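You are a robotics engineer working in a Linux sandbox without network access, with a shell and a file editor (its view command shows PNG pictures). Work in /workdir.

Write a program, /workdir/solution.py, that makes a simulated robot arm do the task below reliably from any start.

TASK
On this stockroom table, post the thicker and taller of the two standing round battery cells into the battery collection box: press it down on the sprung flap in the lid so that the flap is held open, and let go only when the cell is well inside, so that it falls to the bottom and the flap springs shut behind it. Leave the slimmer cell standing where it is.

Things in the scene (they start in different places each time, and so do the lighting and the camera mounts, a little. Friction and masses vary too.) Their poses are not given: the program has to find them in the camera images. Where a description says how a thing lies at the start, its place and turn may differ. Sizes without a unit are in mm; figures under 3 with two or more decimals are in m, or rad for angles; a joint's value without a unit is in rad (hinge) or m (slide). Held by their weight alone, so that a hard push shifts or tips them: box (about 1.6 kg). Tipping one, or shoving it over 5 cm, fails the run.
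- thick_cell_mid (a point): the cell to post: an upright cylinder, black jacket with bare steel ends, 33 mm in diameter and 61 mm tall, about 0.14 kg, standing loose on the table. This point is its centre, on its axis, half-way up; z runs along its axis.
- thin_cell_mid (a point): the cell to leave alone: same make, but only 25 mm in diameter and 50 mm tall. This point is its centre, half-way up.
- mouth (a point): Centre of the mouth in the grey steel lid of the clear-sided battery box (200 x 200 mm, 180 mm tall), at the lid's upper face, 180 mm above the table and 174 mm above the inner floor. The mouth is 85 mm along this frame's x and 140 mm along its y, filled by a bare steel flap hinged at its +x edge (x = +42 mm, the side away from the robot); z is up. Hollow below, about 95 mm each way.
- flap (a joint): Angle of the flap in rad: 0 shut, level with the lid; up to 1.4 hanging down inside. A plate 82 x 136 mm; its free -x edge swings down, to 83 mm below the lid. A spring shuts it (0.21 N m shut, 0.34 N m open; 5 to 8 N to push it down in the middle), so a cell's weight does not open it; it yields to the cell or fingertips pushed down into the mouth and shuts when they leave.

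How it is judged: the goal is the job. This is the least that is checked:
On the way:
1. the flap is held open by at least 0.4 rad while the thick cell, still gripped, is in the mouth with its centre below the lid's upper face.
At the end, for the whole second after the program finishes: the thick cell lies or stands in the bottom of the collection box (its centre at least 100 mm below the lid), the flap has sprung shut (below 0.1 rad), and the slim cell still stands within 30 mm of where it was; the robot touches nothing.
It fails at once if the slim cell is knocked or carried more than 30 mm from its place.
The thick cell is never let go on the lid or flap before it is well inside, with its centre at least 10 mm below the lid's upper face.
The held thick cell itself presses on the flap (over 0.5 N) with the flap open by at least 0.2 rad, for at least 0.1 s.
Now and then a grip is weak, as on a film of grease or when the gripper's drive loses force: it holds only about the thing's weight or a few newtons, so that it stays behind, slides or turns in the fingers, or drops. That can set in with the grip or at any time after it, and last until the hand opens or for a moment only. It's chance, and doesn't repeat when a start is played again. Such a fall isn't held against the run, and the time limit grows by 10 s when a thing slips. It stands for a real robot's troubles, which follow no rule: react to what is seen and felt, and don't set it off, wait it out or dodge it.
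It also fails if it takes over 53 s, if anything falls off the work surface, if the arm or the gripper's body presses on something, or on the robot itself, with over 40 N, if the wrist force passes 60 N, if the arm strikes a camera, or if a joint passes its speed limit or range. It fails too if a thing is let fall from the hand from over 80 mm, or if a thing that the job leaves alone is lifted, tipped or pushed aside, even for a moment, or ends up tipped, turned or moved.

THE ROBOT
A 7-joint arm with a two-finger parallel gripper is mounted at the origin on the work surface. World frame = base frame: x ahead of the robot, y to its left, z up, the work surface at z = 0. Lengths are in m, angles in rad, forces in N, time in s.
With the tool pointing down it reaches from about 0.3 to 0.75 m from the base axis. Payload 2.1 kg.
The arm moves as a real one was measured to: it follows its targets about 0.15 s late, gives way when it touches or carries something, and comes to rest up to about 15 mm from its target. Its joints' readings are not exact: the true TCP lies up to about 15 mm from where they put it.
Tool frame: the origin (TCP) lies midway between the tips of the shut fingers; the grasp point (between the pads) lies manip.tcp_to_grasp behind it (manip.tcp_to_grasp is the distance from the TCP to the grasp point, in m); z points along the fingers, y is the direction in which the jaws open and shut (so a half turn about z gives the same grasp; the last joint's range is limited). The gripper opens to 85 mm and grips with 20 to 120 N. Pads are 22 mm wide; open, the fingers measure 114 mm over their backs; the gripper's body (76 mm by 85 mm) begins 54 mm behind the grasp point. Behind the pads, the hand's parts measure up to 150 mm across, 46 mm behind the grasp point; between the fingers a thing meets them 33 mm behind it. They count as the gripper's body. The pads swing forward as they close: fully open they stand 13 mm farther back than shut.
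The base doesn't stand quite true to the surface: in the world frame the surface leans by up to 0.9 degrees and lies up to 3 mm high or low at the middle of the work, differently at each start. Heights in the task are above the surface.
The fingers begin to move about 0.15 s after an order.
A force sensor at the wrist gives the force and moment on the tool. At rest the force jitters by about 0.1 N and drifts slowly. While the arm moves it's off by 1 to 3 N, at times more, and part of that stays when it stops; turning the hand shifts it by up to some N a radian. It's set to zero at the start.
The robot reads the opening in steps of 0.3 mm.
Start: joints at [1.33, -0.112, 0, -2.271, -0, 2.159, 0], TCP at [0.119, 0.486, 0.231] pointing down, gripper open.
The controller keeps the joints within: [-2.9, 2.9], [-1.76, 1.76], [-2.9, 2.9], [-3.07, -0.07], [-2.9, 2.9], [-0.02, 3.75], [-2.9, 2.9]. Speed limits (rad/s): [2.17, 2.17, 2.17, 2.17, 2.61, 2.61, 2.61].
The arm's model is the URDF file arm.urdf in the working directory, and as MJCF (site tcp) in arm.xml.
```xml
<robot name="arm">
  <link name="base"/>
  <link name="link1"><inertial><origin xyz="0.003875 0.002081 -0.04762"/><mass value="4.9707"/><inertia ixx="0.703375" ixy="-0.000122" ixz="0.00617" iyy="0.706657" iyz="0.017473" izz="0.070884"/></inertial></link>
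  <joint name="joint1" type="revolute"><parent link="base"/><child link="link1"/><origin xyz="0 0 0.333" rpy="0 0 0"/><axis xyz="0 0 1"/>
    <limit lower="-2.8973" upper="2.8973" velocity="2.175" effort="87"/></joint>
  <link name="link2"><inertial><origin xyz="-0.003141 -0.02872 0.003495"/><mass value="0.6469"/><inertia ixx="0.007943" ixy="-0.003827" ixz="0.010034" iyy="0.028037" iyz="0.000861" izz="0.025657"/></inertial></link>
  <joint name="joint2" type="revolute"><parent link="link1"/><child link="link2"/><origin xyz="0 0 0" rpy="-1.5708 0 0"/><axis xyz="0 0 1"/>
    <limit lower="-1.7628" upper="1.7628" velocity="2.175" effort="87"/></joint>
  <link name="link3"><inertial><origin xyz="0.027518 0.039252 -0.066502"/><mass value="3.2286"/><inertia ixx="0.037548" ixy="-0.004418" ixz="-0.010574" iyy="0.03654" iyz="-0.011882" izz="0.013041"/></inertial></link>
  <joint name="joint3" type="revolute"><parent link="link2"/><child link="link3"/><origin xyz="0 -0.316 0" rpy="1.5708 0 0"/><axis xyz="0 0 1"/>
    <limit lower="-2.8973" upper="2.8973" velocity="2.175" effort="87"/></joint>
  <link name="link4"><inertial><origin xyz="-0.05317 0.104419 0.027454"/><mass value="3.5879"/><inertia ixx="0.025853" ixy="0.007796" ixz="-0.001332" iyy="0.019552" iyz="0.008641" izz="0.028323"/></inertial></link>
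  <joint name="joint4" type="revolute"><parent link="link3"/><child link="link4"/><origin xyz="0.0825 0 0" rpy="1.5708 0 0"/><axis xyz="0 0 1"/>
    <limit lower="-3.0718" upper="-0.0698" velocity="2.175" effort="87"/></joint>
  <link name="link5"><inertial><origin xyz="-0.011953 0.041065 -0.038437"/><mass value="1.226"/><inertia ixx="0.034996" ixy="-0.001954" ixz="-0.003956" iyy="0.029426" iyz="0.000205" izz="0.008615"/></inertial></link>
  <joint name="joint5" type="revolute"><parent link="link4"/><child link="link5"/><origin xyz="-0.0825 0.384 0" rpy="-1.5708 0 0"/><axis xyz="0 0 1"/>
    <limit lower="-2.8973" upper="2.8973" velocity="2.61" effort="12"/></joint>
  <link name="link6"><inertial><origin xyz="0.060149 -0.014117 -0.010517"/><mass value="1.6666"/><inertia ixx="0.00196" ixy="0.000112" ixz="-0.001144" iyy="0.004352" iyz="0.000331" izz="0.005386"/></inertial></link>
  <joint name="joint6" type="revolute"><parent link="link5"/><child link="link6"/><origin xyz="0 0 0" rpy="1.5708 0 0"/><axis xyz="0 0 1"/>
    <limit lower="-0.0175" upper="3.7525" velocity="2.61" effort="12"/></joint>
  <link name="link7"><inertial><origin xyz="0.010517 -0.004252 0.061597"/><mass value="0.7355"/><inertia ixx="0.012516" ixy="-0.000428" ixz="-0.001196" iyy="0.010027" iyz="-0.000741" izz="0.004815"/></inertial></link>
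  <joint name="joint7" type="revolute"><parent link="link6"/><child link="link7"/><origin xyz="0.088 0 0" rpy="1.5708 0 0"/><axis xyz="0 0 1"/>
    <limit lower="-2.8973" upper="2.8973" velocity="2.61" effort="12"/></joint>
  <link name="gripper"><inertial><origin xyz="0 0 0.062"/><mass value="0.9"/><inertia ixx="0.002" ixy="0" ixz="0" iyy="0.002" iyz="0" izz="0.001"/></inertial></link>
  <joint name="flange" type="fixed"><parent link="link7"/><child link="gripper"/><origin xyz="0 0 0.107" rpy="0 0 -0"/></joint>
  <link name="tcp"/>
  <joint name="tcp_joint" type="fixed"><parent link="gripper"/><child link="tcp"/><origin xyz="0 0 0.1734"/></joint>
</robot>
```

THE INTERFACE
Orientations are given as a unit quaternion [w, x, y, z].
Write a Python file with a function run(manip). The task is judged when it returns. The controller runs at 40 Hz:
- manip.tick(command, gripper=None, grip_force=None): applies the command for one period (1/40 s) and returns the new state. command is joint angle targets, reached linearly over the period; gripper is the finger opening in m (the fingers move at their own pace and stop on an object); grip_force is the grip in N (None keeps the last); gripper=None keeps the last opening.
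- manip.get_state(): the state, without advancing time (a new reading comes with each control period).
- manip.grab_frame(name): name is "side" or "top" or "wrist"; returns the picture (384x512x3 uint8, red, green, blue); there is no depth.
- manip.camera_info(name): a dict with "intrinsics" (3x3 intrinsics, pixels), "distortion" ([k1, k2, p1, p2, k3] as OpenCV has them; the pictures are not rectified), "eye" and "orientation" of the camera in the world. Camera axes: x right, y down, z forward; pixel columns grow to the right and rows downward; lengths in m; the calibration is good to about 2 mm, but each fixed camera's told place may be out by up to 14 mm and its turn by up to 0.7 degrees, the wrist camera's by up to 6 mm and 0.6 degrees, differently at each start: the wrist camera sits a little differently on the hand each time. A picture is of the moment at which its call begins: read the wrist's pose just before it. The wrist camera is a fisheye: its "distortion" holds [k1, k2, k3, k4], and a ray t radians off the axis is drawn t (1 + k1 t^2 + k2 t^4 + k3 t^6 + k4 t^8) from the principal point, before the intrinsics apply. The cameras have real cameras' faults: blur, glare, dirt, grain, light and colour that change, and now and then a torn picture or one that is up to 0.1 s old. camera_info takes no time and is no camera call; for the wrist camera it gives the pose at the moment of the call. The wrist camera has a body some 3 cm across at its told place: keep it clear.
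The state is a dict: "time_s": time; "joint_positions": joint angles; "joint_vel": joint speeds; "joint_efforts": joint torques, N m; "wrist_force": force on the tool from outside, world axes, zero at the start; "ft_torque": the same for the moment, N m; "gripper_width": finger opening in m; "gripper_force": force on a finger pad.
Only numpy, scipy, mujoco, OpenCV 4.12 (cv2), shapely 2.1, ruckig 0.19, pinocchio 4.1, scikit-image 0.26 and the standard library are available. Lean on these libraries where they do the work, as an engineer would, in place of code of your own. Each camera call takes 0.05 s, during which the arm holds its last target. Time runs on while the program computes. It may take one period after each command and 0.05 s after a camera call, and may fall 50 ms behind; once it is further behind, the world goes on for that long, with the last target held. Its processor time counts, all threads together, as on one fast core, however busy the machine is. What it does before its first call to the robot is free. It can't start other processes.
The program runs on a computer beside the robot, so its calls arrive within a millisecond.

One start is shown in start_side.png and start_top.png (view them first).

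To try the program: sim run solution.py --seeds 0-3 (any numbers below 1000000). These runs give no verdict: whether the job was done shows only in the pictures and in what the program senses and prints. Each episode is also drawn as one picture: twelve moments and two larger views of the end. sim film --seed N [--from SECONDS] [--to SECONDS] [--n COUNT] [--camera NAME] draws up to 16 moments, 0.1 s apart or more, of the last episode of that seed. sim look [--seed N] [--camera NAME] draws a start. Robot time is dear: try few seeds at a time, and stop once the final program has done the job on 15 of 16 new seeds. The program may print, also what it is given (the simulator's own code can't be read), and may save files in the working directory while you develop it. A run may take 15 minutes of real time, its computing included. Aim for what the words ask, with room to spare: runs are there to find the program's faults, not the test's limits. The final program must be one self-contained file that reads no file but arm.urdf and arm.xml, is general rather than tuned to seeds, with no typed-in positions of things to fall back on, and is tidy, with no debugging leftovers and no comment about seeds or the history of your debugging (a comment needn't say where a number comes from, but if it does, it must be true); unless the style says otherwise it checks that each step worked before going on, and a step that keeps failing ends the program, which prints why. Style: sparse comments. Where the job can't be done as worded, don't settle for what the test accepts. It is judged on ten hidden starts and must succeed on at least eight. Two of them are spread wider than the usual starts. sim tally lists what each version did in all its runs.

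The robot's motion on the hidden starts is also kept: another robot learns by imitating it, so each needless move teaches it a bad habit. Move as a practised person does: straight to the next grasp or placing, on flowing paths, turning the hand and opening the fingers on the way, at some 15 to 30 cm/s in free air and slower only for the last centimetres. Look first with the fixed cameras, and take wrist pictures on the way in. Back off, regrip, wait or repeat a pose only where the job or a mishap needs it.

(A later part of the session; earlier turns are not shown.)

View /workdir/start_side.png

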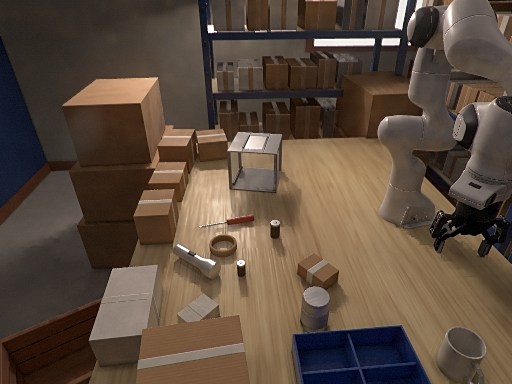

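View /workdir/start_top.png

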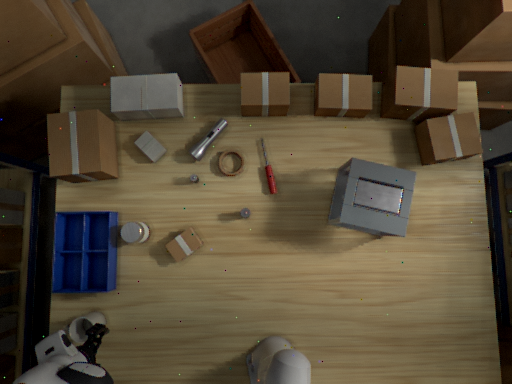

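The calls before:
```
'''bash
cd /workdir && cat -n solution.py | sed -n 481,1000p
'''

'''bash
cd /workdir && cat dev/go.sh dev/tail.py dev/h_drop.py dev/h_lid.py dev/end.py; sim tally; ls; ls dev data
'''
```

```text
   481	        self.clock = max(self.clock, time - 2 * DT)
   482	        periods = max(round((time - self.clock) / DT) + 1 + lead, 1)
   483	        length = self.distance[-1]
   484	        turning = self.now.current_position[0] < self.turning[1] * length
   485	        speed = min(self.speed, self.pace, self.turning_speed if turning else CRUISE)
   486	        self.now.max_velocity = [speed, 0.1, 0.1, 0.1, 0.5]
   487	        self.now.target_position = [length - self.short, *self.nudge]
   488	        for _ in range(periods):
   489	            self.otg.update(self.now, self.next)
   490	            self.next.pass_to_input(self.now)
   491	        self.clock += periods * DT
   492	        s, *shift, yaw = self.now.current_position
   493	        u = np.interp(s / length, self.turning, (0, 1))
   494	        self.aim = np.array([np.interp(s, self.distance, axis) for axis in self.path.T]) + shift
   495	        self.angles = self.start_angles + u * u * (3 - 2 * u) * self.swing + [yaw, 0]
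   496	        self.aims.append((self.clock, self.aim, hand(*self.angles)))
   497	        self._command(periods * DT)
   498	        self._trim()
   499	
   500	    def _command(self, elapsed):
   501	        R = hand(*self.angles)
   502	        q = self.inverse(self.aim, R, self.q)
   503	        self.q_rate += 0.5 * ((q - self.q) / elapsed - self.q_rate)
   504	        self.q = q
   505	        load = np.abs(self.q_rate / self.JOINT_SPEED).max() / 0.75
   506	        self.pace = max(self.now.current_velocity[0] / load, 0.02) if load > 0.5 else CRUISE
   507	        target = self.inverse(self.aim + self.trim[:3], turn(self.trim[3:]) @ R, q, 2)
   508	        target += self.FRICTION @ np.tanh(self.q_rate / 0.04) + self.DRAG @ self.q_rate
   509	        most = self.JOINT_SPEED * elapsed
   510	        self.target = self.target + np.clip(target - self.target, -most, most)
   511	        self.state = self.manip.tick(self.target, gripper=self.width, grip_force=self.grip)
   512	        self.tcp, self.R = self.forward(self.state["joint_positions"])
   513	        self.forces.append(self.state["wrist_force"])
   514	
   515	    def _trim(self):
   516	        """Work off the offset that friction and load leave between the arm and its delayed aim."""
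   517	        _, aim, R = min(self.aims, key=lambda entry: abs(entry[0] - self.time + LAG))
   518	        error = np.r_[aim - self.tcp, rotvec(R @ self.R.T)]
   519	        motion = (self.aim - aim) / LAG
   520	        error[:3] -= motion * (motion @ error[:3]) / (motion @ motion + 0.1 ** 2)
   521	        limit = np.repeat([0.018, 0.045], 3)
   522	        self.trim = np.clip(self.trim + 3.0 * DT * np.clip(error, -limit / 2, limit / 2), -limit, limit)
   523	
   524	    def wait(self, seconds):
   525	        end = self.time + seconds
   526	        while self.time < end:
   527	            self.step()
   528	
   529	    def brake(self):
   530	        self.hold_short(np.inf)
   531	        self.wait(max(1.2 * self.now.current_velocity[0] + 0.1, 0.3))
   532	
   533	    def ease_off(self):
   534	        """Stop pushing: aim a little above where the tool is."""
   535	        self.travel([self.tcp + 0.002 * UP])
   536	        self.wait(0.35)
   537	
   538	
   539	class Job:
   540	    def __init__(self, manip, model):
   541	        self.manip, self.arm = manip, Arm(manip, model)
   542	        self.lookout = self.arm.aim, self.arm.angles
   543	        self.mount_errors = []
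   544	        self.last_look = self.last_firm = 0.0
   545	        self.home = self.held = self.dropped = None
   546	
   547	    # Sensing
   548	
   549	    def fixed_view(self, name):
   550	        a, b, c = (self.manip.grab_frame(name) for _ in range(3))
   551	        median = np.maximum(np.minimum(a, b), np.minimum(np.maximum(a, b), c))
   552	        return View(median, self.manip.camera_info(name))
   553	
   554	    def look(self):
   555	        """A wrist picture, with the camera placed on the hand by where it sees the open pads."""
   556	        arm = self.arm
   557	        arm.step(lead=1)
   558	        self.last_look = arm.time
   559	        info = self.manip.camera_info("wrist")
   560	        view = View(self.manip.grab_frame("wrist"), info, fisheye=True)
   561	        if len(self.mount_errors) < 3 and arm.opening > APPROACH_WIDTH - 0.002:
   562	            pads = pad_outline(arm.opening)
   563	            tries = [view.sweep(placed(pads, arm.R, arm.tcp + z * arm.R[:, 2]), grid(0.009, 0.0015) @ arm.R.T, 2.5,
   564	                                darker_inside, 0.5) + (z,) for z in (-0.005, 0, 0.005)]
   565	            shift, _, z = max(tries, key=lambda entry: entry[1])
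   566	            error, agree = view.fit(lambda x: placed(pads, arm.R, arm.tcp + arm.R @ x), arm.R.T @ shift + z * UP,
   567	                                    [0.01] * 3, darker_inside, (5, 2))
   568	            if agree > 0.65 and np.abs(error).max() < 0.011:
   569	                self.mount_errors.append(error)
   570	        if self.mount_errors:
   571	            view.eye -= arm.R @ np.median(self.mount_errors, 0)
   572	        return view
   573	
   574	    def look_due(self, interval=0.2):
   575	        return self.arm.time - self.last_look > interval
   576	
   577	    def holding(self):
   578	        return self.arm.width == 0 and abs(self.arm.opening - 2 * RADIUS) < 0.006
   579	
   580	    def check_grip(self):
   581	        if self.arm.state["gripper_force"] > 0.3 * GRIP_FORCE:
   582	            self.last_firm = self.arm.time
   583	        if not self.holding():
   584	            raise Mishap("the cell slipped out of the fingers")
   585	        if self.arm.time - self.last_firm > 0.2:
   586	            raise Mishap("the grip went slack")
   587	
   588	    def survey(self):
   589	        top, side = self.fixed_view("top"), self.fixed_view("side")
   590	        self.look()
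   591	        self.top_eye, self.plan = top.eye, Plan(top, 0.055)
   592	        self.box_spot, yaw = find_box(top)
   593	        self.mouth = np.r_[self.box_spot, yaw]
   594	        self.leads = find_thick_cell(top, self.plan, side)
   595	        self.leads.append(self.leads[0])
   596	
   597	    def box_gap(self, points):
   598	        """Horizontal distance from the box's outline, negative inside it."""
   599	        local = (points - self.mouth[:3]) @ rot_z(self.mouth[3])
   600	        return np.abs(local[..., :2]).max(-1) - LID_HALF
   601	
   602	    # Moving
   603	
   604	    def step(self, force_limit=18):
   605	        arm = self.arm
   606	        arm.step()
   607	        if np.linalg.norm(arm.force) > force_limit:
   608	            arm.ease_off()
   609	            raise Mishap("the hand met something")
   610	        if arm.time > arm.deadline:
   611	            raise Mishap("the arm did not get into place")
   612	
   613	    def move(self, corners, angles=None, turning=(0.0, 1.0), speed=CRUISE):
   614	        self.arm.travel(corners, angles, turning)
   615	        self.arm.speed = speed
   616	        while not self.arm.arrived:
   617	            self.step(25)
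   618	
   619	    def set_out(self, goal, angles, upright):
   620	        """Start over the clutter or the box toward goal, the last stretch of length upright going straight down."""
   621	        arm = self.arm
   622	        by_box = self.box_gap(np.linspace(arm.aim, goal, 20)).min() < 0.1
   623	        if apart(arm.aim, goal) < 0.07 and abs(angles[0] - arm.angles[0]) < 0.6 and angles[1] == 0:
   624	            z = max(arm.aim[2], goal[2] + 0.05, OVER_BOX - 0.04 if self.box_gap(goal) < 0 else 0)
   625	            upright = z - goal[2] - 0.015
   626	        else:
   627	            z = max(OVER_BOX if by_box else OVER_CLUTTER, goal[2] + upright + 0.02)
   628	        corners = [at_height(goal, z), at_height(goal, max(2 * (goal[2] + upright) - z, goal[2] + 0.01)), goal]
   629	        if arm.aim[2] < z - 0.02:
   630	            arm.travel([at_height(arm.aim, z), *corners], angles, (0.15, 0.68))
   631	        else:
   632	            arm.travel(corners, angles, (0, 0.68))
   633	
   634	    def lower(self, slowly):
   635	        """Finish the path, its last stretch slowly, stopping if the hand or the cell meets the surface."""
   636	        arm, rest = self.arm, self.arm.force
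   637	        while not arm.arrived:
   638	            arm.speed = 0.04 + 2 * max(arm.remaining - slowly, 0)
   639	            if arm.remaining > slowly + 0.01:
   640	                rest = arm.force
   641	            elif arm.force[2] - rest[2] > 5:
   642	                return arm.ease_off()
   643	            self.step()
   644	            if arm.width == 0 and not self.holding():
   645	                raise Mishap("the cell slipped out of the fingers")
   646	
   647	    def close(self):
   648	        arm = self.arm
   649	        arm.width, arm.grip = 0.0, GRIP_FORCE
   650	        end = arm.time + 1.0
   651	        while arm.state["gripper_force"] < 0.5 * GRIP_FORCE and arm.time < end:
   652	            self.step(30)
   653	        self.last_firm = arm.time
   654	        log('grasp', arm.tcp*1000, arm.opening, arm.state['gripper_force'])
   655	        if arm.time >= end or not self.holding():
   656	            self.open(APPROACH_WIDTH)
   657	            raise Mishap("the fingers did not get a firm hold")
   658	
   659	    def open(self, width):
   660	        arm = self.arm
   661	        arm.width, end = width, arm.time + 1.2
   662	        while arm.opening < width - 0.002:
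   663	            arm.step()
   664	            if arm.time > end:
   665	                raise Failure("the fingers do not open")
   666	
   667	    # Choosing how to come at things
   668	
   669	    def crowding(self, spot, yaw, pitch):
   670	        """How much stands where the hand would be at this spot, 0 to 1."""
   671	        area = grid(0.2, 0.008)
   672	        back = -np.sign(pitch) * area[:, 0]
   673	        weight = np.exp(-(area[:, 1] / 0.06) ** 2) * ((np.abs(area[:, 0]) < 0.028) | (back > 0))
   674	        weight *= np.linalg.norm(area, axis=1) > 0.036
   675	        points = spot + area[weight > 0.05] @ rot_z(yaw).T
   676	        return np.average(self.plan.clutter(points), weights=weight[weight > 0.05])
   677	
   678	    def clears_box(self, foot, yaw, pitch):
   679	        """Whether the wrist and its camera stay off the box."""
   680	        parts = foot + np.array([[-0.08, 0, -0.14], [0, 0, -0.2], [0, 0, -0.35]]) @ hand(yaw, pitch).T
   681	        return foot[2] > LID_Z / 2 or (self.box_gap(parts[parts[:, 2] < 0.3]) > (0.1 if pitch else 0.04)).all()
   682	
   683	    def grasp_yaw(self, lead):
   684	        """The turn that keeps the fingers off the neighbours and is least out of the way."""
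   685	        now, later = self.arm.angles[0], self.mouth[3]
   686	        preferred = now if apart(self.arm.aim, lead.foot) < 0.1 else (now + later) / 2
   687	        return min(later + np.radians(np.arange(-60, 111, 10)), key=lambda yaw:
   688	                   self.crowding(lead.spot, yaw, 0) + (not self.clears_box(lead.foot, yaw, 0))
   689	                   + 0.02 * (abs(yaw - now) + abs(yaw - later)) + 0.01 * abs(yaw - preferred))
   690	
   691	    def best_reachable(self, options):
   692	        """The cheapest of (cost, foot, yaw, pitch) that the hand can take up."""
   693	        for _, foot, yaw, pitch in sorted(options, key=lambda option: option[0]):
   694	            if self.clears_box(foot, yaw, pitch) and self.arm.reaches(foot + 0.015 * UP, yaw, pitch):
   695	                return foot, yaw, pitch
   696	        raise Failure("there is no way for the hand to get to the cell's place")
   697	
   698	    def free_place(self):
   699	        """A bare piece of table for the held cell, and the hand's yaw and pitch there."""
   700	        arm = self.arm
   701	        if self.held == UPRIGHT and apart(arm.aim, self.home) < 0.15 and self.home[2] < LID_Z / 2:
   702	            return self.home, arm.angles[0], 0.0
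   703	        pitch = TILT if self.held == SLANTED else 0.0
   704	        feet = self.plan.points[::10, ::10].reshape(-1, 3) * [1, 1, 0] + self.table_z * UP
   705	        feet = feet[(np.abs(apart(feet, 0 * UP) - 0.48) < 0.13) & (feet[:, 0] > 0.25) & (self.box_gap(feet) > 0.12)]
   706	        costs = self.plan.clutter(feet[:, None] + grid(0.064, 0.008)).mean(1) + 0.05 * apart(feet, arm.aim)
   707	        options = []
   708	        for k in np.argsort(costs)[:15]:
   709	            bearing = np.arctan2(feet[k, 1], feet[k, 0])
   710	            for yaw in [self.mouth[3]] if self.held == UPRIGHT else bearing + np.radians([-110, -80, -55, 55, 80, 110]):
   711	                crowding = self.crowding(feet[k], yaw, -TILT if self.held == CROSSWISE else pitch)
   712	                if self.held != CROSSWISE or self.clears_box(feet[k], yaw, -TILT):
   713	                    options.append((costs[k] + crowding + 0.01 * abs(yaw - arm.angles[0]), feet[k], yaw, pitch))
   714	        return self.best_reachable(options)
   715	
   716	    # The steps of the job
   717	
   718	    def pick_standing(self, lead):
   719	        arm = self.arm
   720	        track = Track("the thick cell", lead.foot + HEIGHT * UP, see_standing_cell)
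   721	        start = track.pose
   722	        self.set_out(start - BITE * UP, np.array([self.grasp_yaw(lead), 0]), 0.11)
   723	        arm.width = APPROACH_WIDTH
   724	        while not (arm.arrived and track.sure and len(track.seen) > 2):
   725	            arm.speed = 0.04 + 1.6 * arm.remaining
   726	            lined_up = apart(arm.tcp, track.pose) < 0.008 + 0.3 * max(arm.remaining - BITE - 0.01, 0)
   727	            if track.sure and lined_up and arm.opening > APPROACH_WIDTH - 0.004:
   728	                arm.hold_short(0)
   729	            elif arm.remaining > BITE or not track.sure:
   730	                arm.hold_short(BITE + (0.01 if track.sure else 0.025 if track.seen else 0.06))
   731	            if arm.remaining < 0.135 and (arm.remaining > 0.008 or arm.arrived) and self.look_due():
   732	                track.update(self.look())
   733	                arm.nudge[:3] = track.pose - start
   734	            self.step()
   735	        foot = track.pose - HEIGHT * UP
   736	        if self.home is None:
   737	            self.offset, self.table_z = at_height(foot - lead.spot, 0), foot[2]
   738	            self.mouth[:3] += foot - at_height(lead.spot, 0)
   739	            self.plan.erase(lead.spot)
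   740	        self.home, self.leads = foot, [lead._replace(foot=foot)]
   741	        log('top',track.pose*1000)
   742	        self.close()
   743	        self.held, self.overhang = UPRIGHT, arm.tcp[2] - foot[2]
   744	
   745	    def pick_lying(self, lead):
   746	        """Grip a lying cell at a slant, or from straight above where there is no room for that."""
   747	        arm = self.arm
   748	        bearing = np.arctan2(lead.foot[1], lead.foot[0])
   749	        yaws = [yaw for yaw in lead.heading + np.pi * np.arange(-2, 3) if abs(yaw - bearing) < 2.6]
   750	        on_table = lead.foot[2] < LID_Z / 2
   751	        _, yaw, pitch = self.best_reachable(
   752	            [(on_table * self.crowding(lead.spot, yaw, pitch) + 0.12 * (pitch == 0) + 0.01 * abs(yaw - bearing),
   753	              lead.foot, yaw, pitch) for yaw in yaws for pitch in (-TILT, 0.0)])
   754	        track = Track("the fallen cell", np.r_[lead.foot + RADIUS * UP, yaw], see_lying_cell)
   755	        start = track.pose
   756	        self.set_out(start[:3] + 0.009 * hand(yaw, pitch)[:, 2], np.array([yaw, pitch]), 0.1)
   757	        arm.width = APPROACH_WIDTH
   758	        while not (track.sure and arm.remaining < 0.06 and apart(arm.tcp, track.pose) < 0.012):
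   759	            arm.speed = 0.04 + 1.6 * arm.remaining
   760	            arm.hold_short(0.05 if track.seen else 0.1)
   761	            if arm.remaining < 0.12 and self.look_due():
   762	                track.update(self.look())
   763	                arm.nudge = track.pose - start
   764	            self.step()
   765	        arm.hold_short(0)
   766	        self.lower(slowly=0.02)
   767	        self.close()
   768	        self.held = SLANTED if pitch else CROSSWISE
   769	        self.move([arm.aim + 0.13 * UP], np.array([arm.angles[0], 0]))
   770	        if not self.holding():
   771	            raise Mishap("the cell slipped out of the fingers")
   772	
   773	    def set_down(self):
   774	        """Put the held cell on the table, standing unless it is held crosswise, and back away from it."""
   775	        arm = self.arm
   776	        foot, yaw, pitch = self.free_place()
   777	        tool = hand(yaw, pitch)[:, 2]
   778	        goal = foot + 0.015 * UP + 0.009 * at_height(tool, 0) if pitch else foot + 0.008 * UP
   779	        self.leads = []
   780	        self.set_out(goal, np.array([yaw, pitch]), 0.09)
   781	        self.lower(slowly=0.05 if self.held == UPRIGHT else 0.02)
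   782	        self.open(APPROACH_WIDTH)
   783	        clear = arm.aim - 0.06 * tool
   784	        self.move([clear, at_height(clear, foot[2] + (0.14 if pitch else 0.1))], np.array([yaw, 0]), turning=(0.4, 1))
   785	        self.leads = [Lead(foot, foot - self.offset, yaw if self.held == CROSSWISE else None)]
   786	
   787	    def inspect(self, foot):
   788	        """Hover over a place and see whether the cell stands or lies there."""
   789	        arm = self.arm
   790	        arm.width = APPROACH_WIDTH
   791	        self.set_out(foot + 0.13 * UP, np.array([self.mouth[3], 0]), 0.02)
   792	        while not arm.arrived:
   793	            self.step()
   794	        for _ in range(2):
   795	            arm.wait(0.2)
   796	            view = self.look()
   797	            top = see_standing_cell(view, foot + HEIGHT * UP, 0.045)
   798	            if top is not None:
   799	                foot = at_height(top, foot[2])
   800	                return [Lead(foot, foot - self.offset)]
   801	            lying = see_lying_cell(view, np.r_[foot + RADIUS * UP, 0], 0.045, range(0, 180, 10))
   802	            if lying is not None:
   803	                foot = at_height(lying, foot[2])
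   804	                return [Lead(foot, foot - self.offset, lying[3])]
   805	        raise Mishap("the lost cell is not where it seemed to be")
   806	
   807	    def search(self):
   808	        """Get the arm out of the top camera's view and find the place where the cell came to rest."""
   809	        arm = self.arm
   810	        arm.width = APPROACH_WIDTH
   811	        goal, angles = self.lookout
   812	        z = OVER_BOX if self.box_gap(np.linspace(arm.aim, goal, 20)).min() < 0.1 else goal[2]
   813	        self.move([at_height(arm.aim, max(z, arm.aim[2])), at_height((arm.aim + goal) / 2, z), goal], angles)
   814	        last = None
   815	        for _ in range(8):
   816	            arm.wait(0.2)
   817	            spot = find_newcomer(self.plan, Plan(self.fixed_view("top"), self.plan.z), goal)
   818	            if spot is not None and last is not None and apart(spot, last) < 0.006:
   819	                break
   820	            last = spot
   821	        else:
   822	            raise Failure("the cell is out of sight or out of reach, or does not come to rest")
   823	        ray = (spot - self.top_eye) / (spot[2] - self.top_eye[2])
   824	        on_lid = spot + ray * (LID_Z + 0.025 - spot[2]) + self.mouth[:3] - self.box_spot
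   825	        on_table = spot + ray * (0.025 - spot[2]) + self.offset
   826	        if self.box_gap(on_lid) < 0:
   827	            return at_height(on_lid, self.mouth[2])
   828	        if self.box_gap(on_table) < 0:
   829	            raise Failure("the cell fell into the box before it was posted")
   830	        return at_height(on_table, self.table_z)
   831	
   832	    def post(self, carrying=True):
   833	        """Press the flap open with the cell, go deep, let go and withdraw."""
   834	        arm = self.arm
   835	        track = Track("the box", self.mouth, see_mouth)
   836	
   837	        def release_pose():
   838	            return np.r_[track.pose[:3] + rot_z(track.pose[3]) @ [POST_X, 0, -POST_DEPTH], track.pose[3]]
   839	
   840	        start, touch = release_pose(), POST_DEPTH + self.overhang
   841	        self.set_out(start[:3], np.array([start[3], 0]), touch + 0.04)
   842	        doubts = 0
   843	        while not arm.arrived:
   844	            above = arm.remaining - touch
   845	            depth = self.mouth[2] + self.overhang - arm.tcp[2] if above < 0 else 0
   846	            arm.speed = min(np.interp(above, [-0.05, -0.025, 0, 0.125], [0.11, 0.06, 0.055, CRUISE]),
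   847	                            0.035 + 2.5 * arm.remaining)
   848	            if track.sure and apart(arm.tcp, release_pose()) < 0.007 + 0.4 * max(above - 0.01, 0):
   849	                arm.hold_short(0)
   850	            elif above > 0.005:
   851	                arm.hold_short(touch + 0.01)
   852	            if above < 0.085 and depth < 0.004 and self.look_due():
   853	                track.update(self.look())
   854	                self.mouth, arm.nudge = track.pose, release_pose() - start
   855	            elif carrying and 0.016 < depth < 0.05 and self.look_due(0.06 if doubts else 0.15):
   856	                lever = HINGE_X - RADIUS - (arm.tcp - self.mouth[:3]) @ rot_z(self.mouth[3])[:, 0]
   857	                pressed = lever * np.tan(see_flap_angle(self.look(), self.mouth))
   858	                log('pressed',round(pressed*1000),round(depth*1000))
   859	                doubts = doubts + 1 if pressed < depth - 0.013 else 0
   860	                if doubts > 1:
   861	                    raise Mishap("the cell slid in the fingers instead of opening the flap")
   862	            if carrying and depth < 0.04:
   863	                self.check_grip()
   864	                if arm.tcp[2] > self.home[2] + 0.12:
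   865	                    self.leads = []
   866	            if arm.force[2] > 14 and depth > 0.08:
   867	                arm.ease_off()
   868	                break
   869	            self.step(22)
   870	        log('release', rot_z(self.mouth[3]).T@(arm.tcp-self.mouth[:3])*1000, arm.force)
   871	        if arm.tcp[2] > self.mouth[2] - 0.035:
   872	            raise Mishap("the hand did not get deep enough into the box")
   873	        self.open(RELEASE_WIDTH)
   874	        self.move(self.mouth[:3] + WAY_OUT @ rot_z(self.mouth[3]).T, speed=0.15)
   875	
   876	    def flap_shut(self):
   877	        for _ in range(3):
   878	            view = self.look()
   879	            mouth = see_mouth(view, self.mouth, 0.03)
   880	            if mouth is not None:
   881	                log('BOX MOVED',rot_z(mouth[3]).T@(mouth-self.mouth)[:3]*1000)
   882	                self.mouth = mouth
   883	            if see_flap_angle(view, self.mouth) == 0:
   884	                return True
   885	        return False
   886	
   887	    def fetch(self):
   888	        """Get the thick cell upright in the hand, whatever state the last attempt left it in."""
   889	        if self.holding():
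   890	            self.set_down()
   891	        if not self.leads:
   892	            if self.home is None:
   893	                raise Failure("the thick cell was not found")
   894	            dropped, self.dropped = self.dropped, None
   895	            self.leads = self.inspect(self.search() if dropped is None else dropped)
   896	        for _ in range(2):
   897	            if self.leads[0].heading is not None:
   898	                self.pick_lying(self.leads.pop(0))
   899	                self.set_down()
   900	        if self.leads[0].heading is not None:
   901	            raise Failure("there is no room to stand the fallen cell up")
   902	        self.pick_standing(self.leads.pop(0))
   903	
   904	    def back_off(self):
   905	        arm = self.arm
   906	        over_box, carrying = self.box_gap(arm.tcp) < 0.02, arm.width == 0
   907	        self.dropped = at_height(arm.tcp, self.mouth[2]) if over_box and carrying else None
   908	        arm.brake()
   909	        clear = (self.mouth[2] if over_box else 0) + 0.075
   910	        if arm.aim[2] < clear:
   911	            self.move([at_height(arm.aim, clear)], speed=0.15)
   912	
   913	    def run(self):
   914	        self.survey()
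   915	        log(self.leads, self.mouth)
   916	        for _ in range(ATTEMPTS):
   917	            try:
   918	                self.fetch()
   919	                self.post()
   920	                break
   921	            except Mishap as mishap:
   922	                print(f"Mishap: {mishap}")
   923	                self.back_off()
   924	        else:
   925	            raise Failure(f"{ATTEMPTS} attempts failed")
   926	        if not self.flap_shut():
   927	            print("Mishap: the flap is still open, so it is pushed through once more")
   928	            self.post(carrying=False)
   929	            if not self.flap_shut():
   930	                raise Failure("the flap does not shut")
   931	        print("The thick cell is in the box and the flap has shut.")
   932	
   933	
   934	def run(manip):
   935	    try:
   936	        Job(manip, mujoco.MjModel.from_xml_path("arm.xml")).run()
   937	    except (Failure, Mishap) as reason:
   938	        print(f"Stopped: {reason}")
```

```text
#!/bin/bash
cd /workdir; cat solution.py > dev/cur.py
if [ -n "$2" ]; then sed "/^#HOOK/r $2" dev/tail.py >> dev/cur.py; else cat dev/tail.py >> dev/cur.py; fi
sim run dev/cur.py --seeds $1 > dev/log.txt; grep -v "pkl$" dev/log.txt; awk '/^seed/{s=$2; sub(":","",s)} /pkl$/{print "mv " $1 " data/r" s ".pkl"}' dev/log.txt | sh

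import pickle
np.set_printoptions(precision=2,suppress=True,linewidth=170)
_run=run; _M=[None]
def log(*a): print('%.2f'%_M[0].get_state()['time_s'],*a)
class Rec:
    def __init__(s,m): s.m=m; s.log=[]; s.pics=[]; s.tcp_to_grasp=m.tcp_to_grasp
    def get_state(s): return s.m.get_state()
    def camera_info(s,n): return s.m.camera_info(n)
    def tick(s,q,gripper=None,grip_force=None):
        st=s.m.tick(q,gripper=gripper,grip_force=grip_force); a=_J[0].arm
        s.log.append((st,q.copy(),a.aim.copy(),a.angles.copy(),a.trim.copy(),gripper)); return st
    def grab_frame(s,n):
        st=s.m.get_state(); info=s.m.camera_info(n); im=s.m.grab_frame(n); s.pics.append(dict(name=n,state=st,info=info,img=im)); return im
_J=[None]; _init=Job.__init__
def _i(self,*a): _J[0]=self; _init(self,*a)
Job.__init__=_i
def extra(job): job.manip.grab_frame('side')
#HOOK
def run(manip):
    _M[0]=manip; r=Rec(manip)
    try: _run(r); extra(_J[0])
    finally:
        name='/workdir/data/r_%d.pkl'%int(manip.camera_info('side')['eye'][0]*1e9)
        pickle.dump(dict(log=r.log,pics=r.pics,mount=_J[0].mount_errors),open(name,'wb')); print('mount',np.array(_J[0].mount_errors).ravel()*1000); print(name)
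DUR,LOOSE=.25,.037
def trigger(j,a): return a.tcp[2]>.16
_tick=Rec.tick; _S=dict(t=None,done=False)
def tick(s,q,gripper=None,grip_force=None):
    j=_J[0]; a=j.arm
    if _S['t'] is None and gripper==0 and j.holding() and a.state['gripper_force']>40 and trigger(j,a): _S['t']=a.time; log('EMULATED WEAK GRIP')
    on=_S['t'] is not None and not _S['done']
    if on and (gripper>0 or a.time>_S['t']+DUR): _S['done']=True; on=False
    st=_tick(s,q,LOOSE if on else gripper,grip_force)
    if on: st=dict(st,gripper_force=90.)
    return st
Rec.tick=tick
DUR,LOOSE=.2,.037
def trigger(j,a): return j.box_gap(a.tcp)<-.06 and a.tcp[2]<.29
_tick=Rec.tick; _S=dict(t=None,done=False)
def tick(s,q,gripper=None,grip_force=None):
    j=_J[0]; a=j.arm
    if _S['t'] is None and gripper==0 and j.holding() and a.state['gripper_force']>40 and trigger(j,a): _S['t']=a.time; log('EMULATED WEAK GRIP')
    on=_S['t'] is not None and not _S['done']
    if on and (gripper>0 or a.time>_S['t']+DUR): _S['done']=True; on=False
    st=_tick(s,q,LOOSE if on else gripper,grip_force)
    if on: st=dict(st,gripper_force=90.)
    return st
Rec.tick=tick
import pickle,cv2,numpy as np,sys
sys.path.insert(0,'.')
t=[]
for s in sys.argv[1:]:
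    d=pickle.load(open(f'data/r{s}.pkl','rb'))
    S=[p for p in d['pics'] if p['name']=='side']; W=[p for p in d['pics'] if p['name']=='wrist']
    f=lambda p:cv2.resize(p['img'][115:335,170:350,::-1],None,fx=2.5,fy=2.5,interpolation=cv2.INTER_CUBIC)
    im=np.hstack([f(S[0]),f(S[-1])]); w=cv2.resize(W[-1]['img'][...,::-1],(200,150)); im[-150:,:200]=w
    cv2.putText(im,s,(3,20),0,.8,(0,255,0),2); t.append(im)
while len(t)%2: t.append(t[0]*0)
cv2.imwrite('pics/m_e.png',np.vstack([np.hstack(t[i:i+2]) for i in range(0,len(t),2)]))
versions 1-2: 20 runs
version 3, dev/fly.py: 4 runs, on seeds 3-6; peak wrist force 2 N, highest fall 0 mm, largest shift of a thing to be left alone 0 mm
version 4, dev/cur.py: 2 runs, on seeds 3-4; peak wrist force 7 N, highest fall 50 mm, largest shift of a thing to be left alone 0 mm
version 5, dev/cur.py: 3 runs, on seeds 5-7; peak wrist force 6 N, highest fall 0 mm, largest shift of a thing to be left alone 0 mm
version 6, dev/cur.py: 3 runs, on seeds 5-7; peak wrist force 8 N, highest fall 44 mm, largest shift of a thing to be left alone 0 mm
version 7, dev/cur.py: 3 runs, on seeds 8-10; peak wrist force 10 N, highest fall 48 mm, largest shift of a thing to be left alone 0 mm
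version 8, dev/cur.py: 2 runs, on seeds 12-13; peak wrist force 11 N, highest fall 125 mm, largest shift of a thing to be left alone 0 mm
version 9, dev/cur.py: 2 runs, on seeds 14-15; peak wrist force 9 N, highest fall 34 mm, largest shift of a thing to be left alone 0 mm
version 10, dev/cur.py: 1 runs, on seeds 16; peak wrist force 22 N, highest fall 0 mm, largest shift of a thing to be left alone 0 mm
version 11, dev/cur.py: 1 runs, on seeds 16; peak wrist force 10 N, highest fall 43 mm, largest shift of a thing to be left alone 0 mm
version 12, dev/cur.py: 1 runs, on seeds 17; peak wrist force 9 N, highest fall 36 mm, largest shift of a thing to be left alone 0 mm
version 13, dev/cur.py: 2 runs, on seeds 18-19; peak wrist force 5 N, highest fall 31 mm, largest shift of a thing to be left alone 0 mm
version 14, dev/cur.py: 2 runs, on seeds 18-19; peak wrist force 9 N, highest fall 54 mm, largest shift of a thing to be left alone 0 mm
The program as it stands hasn't run.
arm.urdf
arm.xml
data
dev
pics
solution.py
start_side.png
start_top.png
data:
f3.pkl
f4.pkl
f5.pkl
f6.pkl
r10.pkl
r12.pkl
r13.pkl
r14.pkl
r15.pkl
r16.pkl
r17.pkl
r18.pkl
r19.pkl
r3.pkl
r4.pkl
r5.pkl
r6.pkl
r7.pkl
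r8.pkl
r9.pkl
s0.pkl
s1.pkl
s10.pkl
s11.pkl
s12.pkl
s13.pkl
s14.pkl
s15.pkl
s16.pkl
s17.pkl
s18.pkl
s19.pkl
s2.pkl
s3.pkl
s4.pkl
s5.pkl
s6.pkl
s7.pkl
s8.pkl
s9.pkl

dev:
cur.py
end.py
fly.py
fly_tail.py
go.sh
h_base.txt
h_drop.py
h_lid.py
h_slide.py
h_stay.py
h_stay2.py
h_touch.py
id.py
id2.py
id3.py
log.txt
m3.py
mock.py
mont.py
mont2.py
probe.py
show.py
solution_log.py
t1.py
t2.py
t3.py
t4.py
t5.py
t6.py
t7.py
t8.py
t9.py
tail.py
vis.py
```

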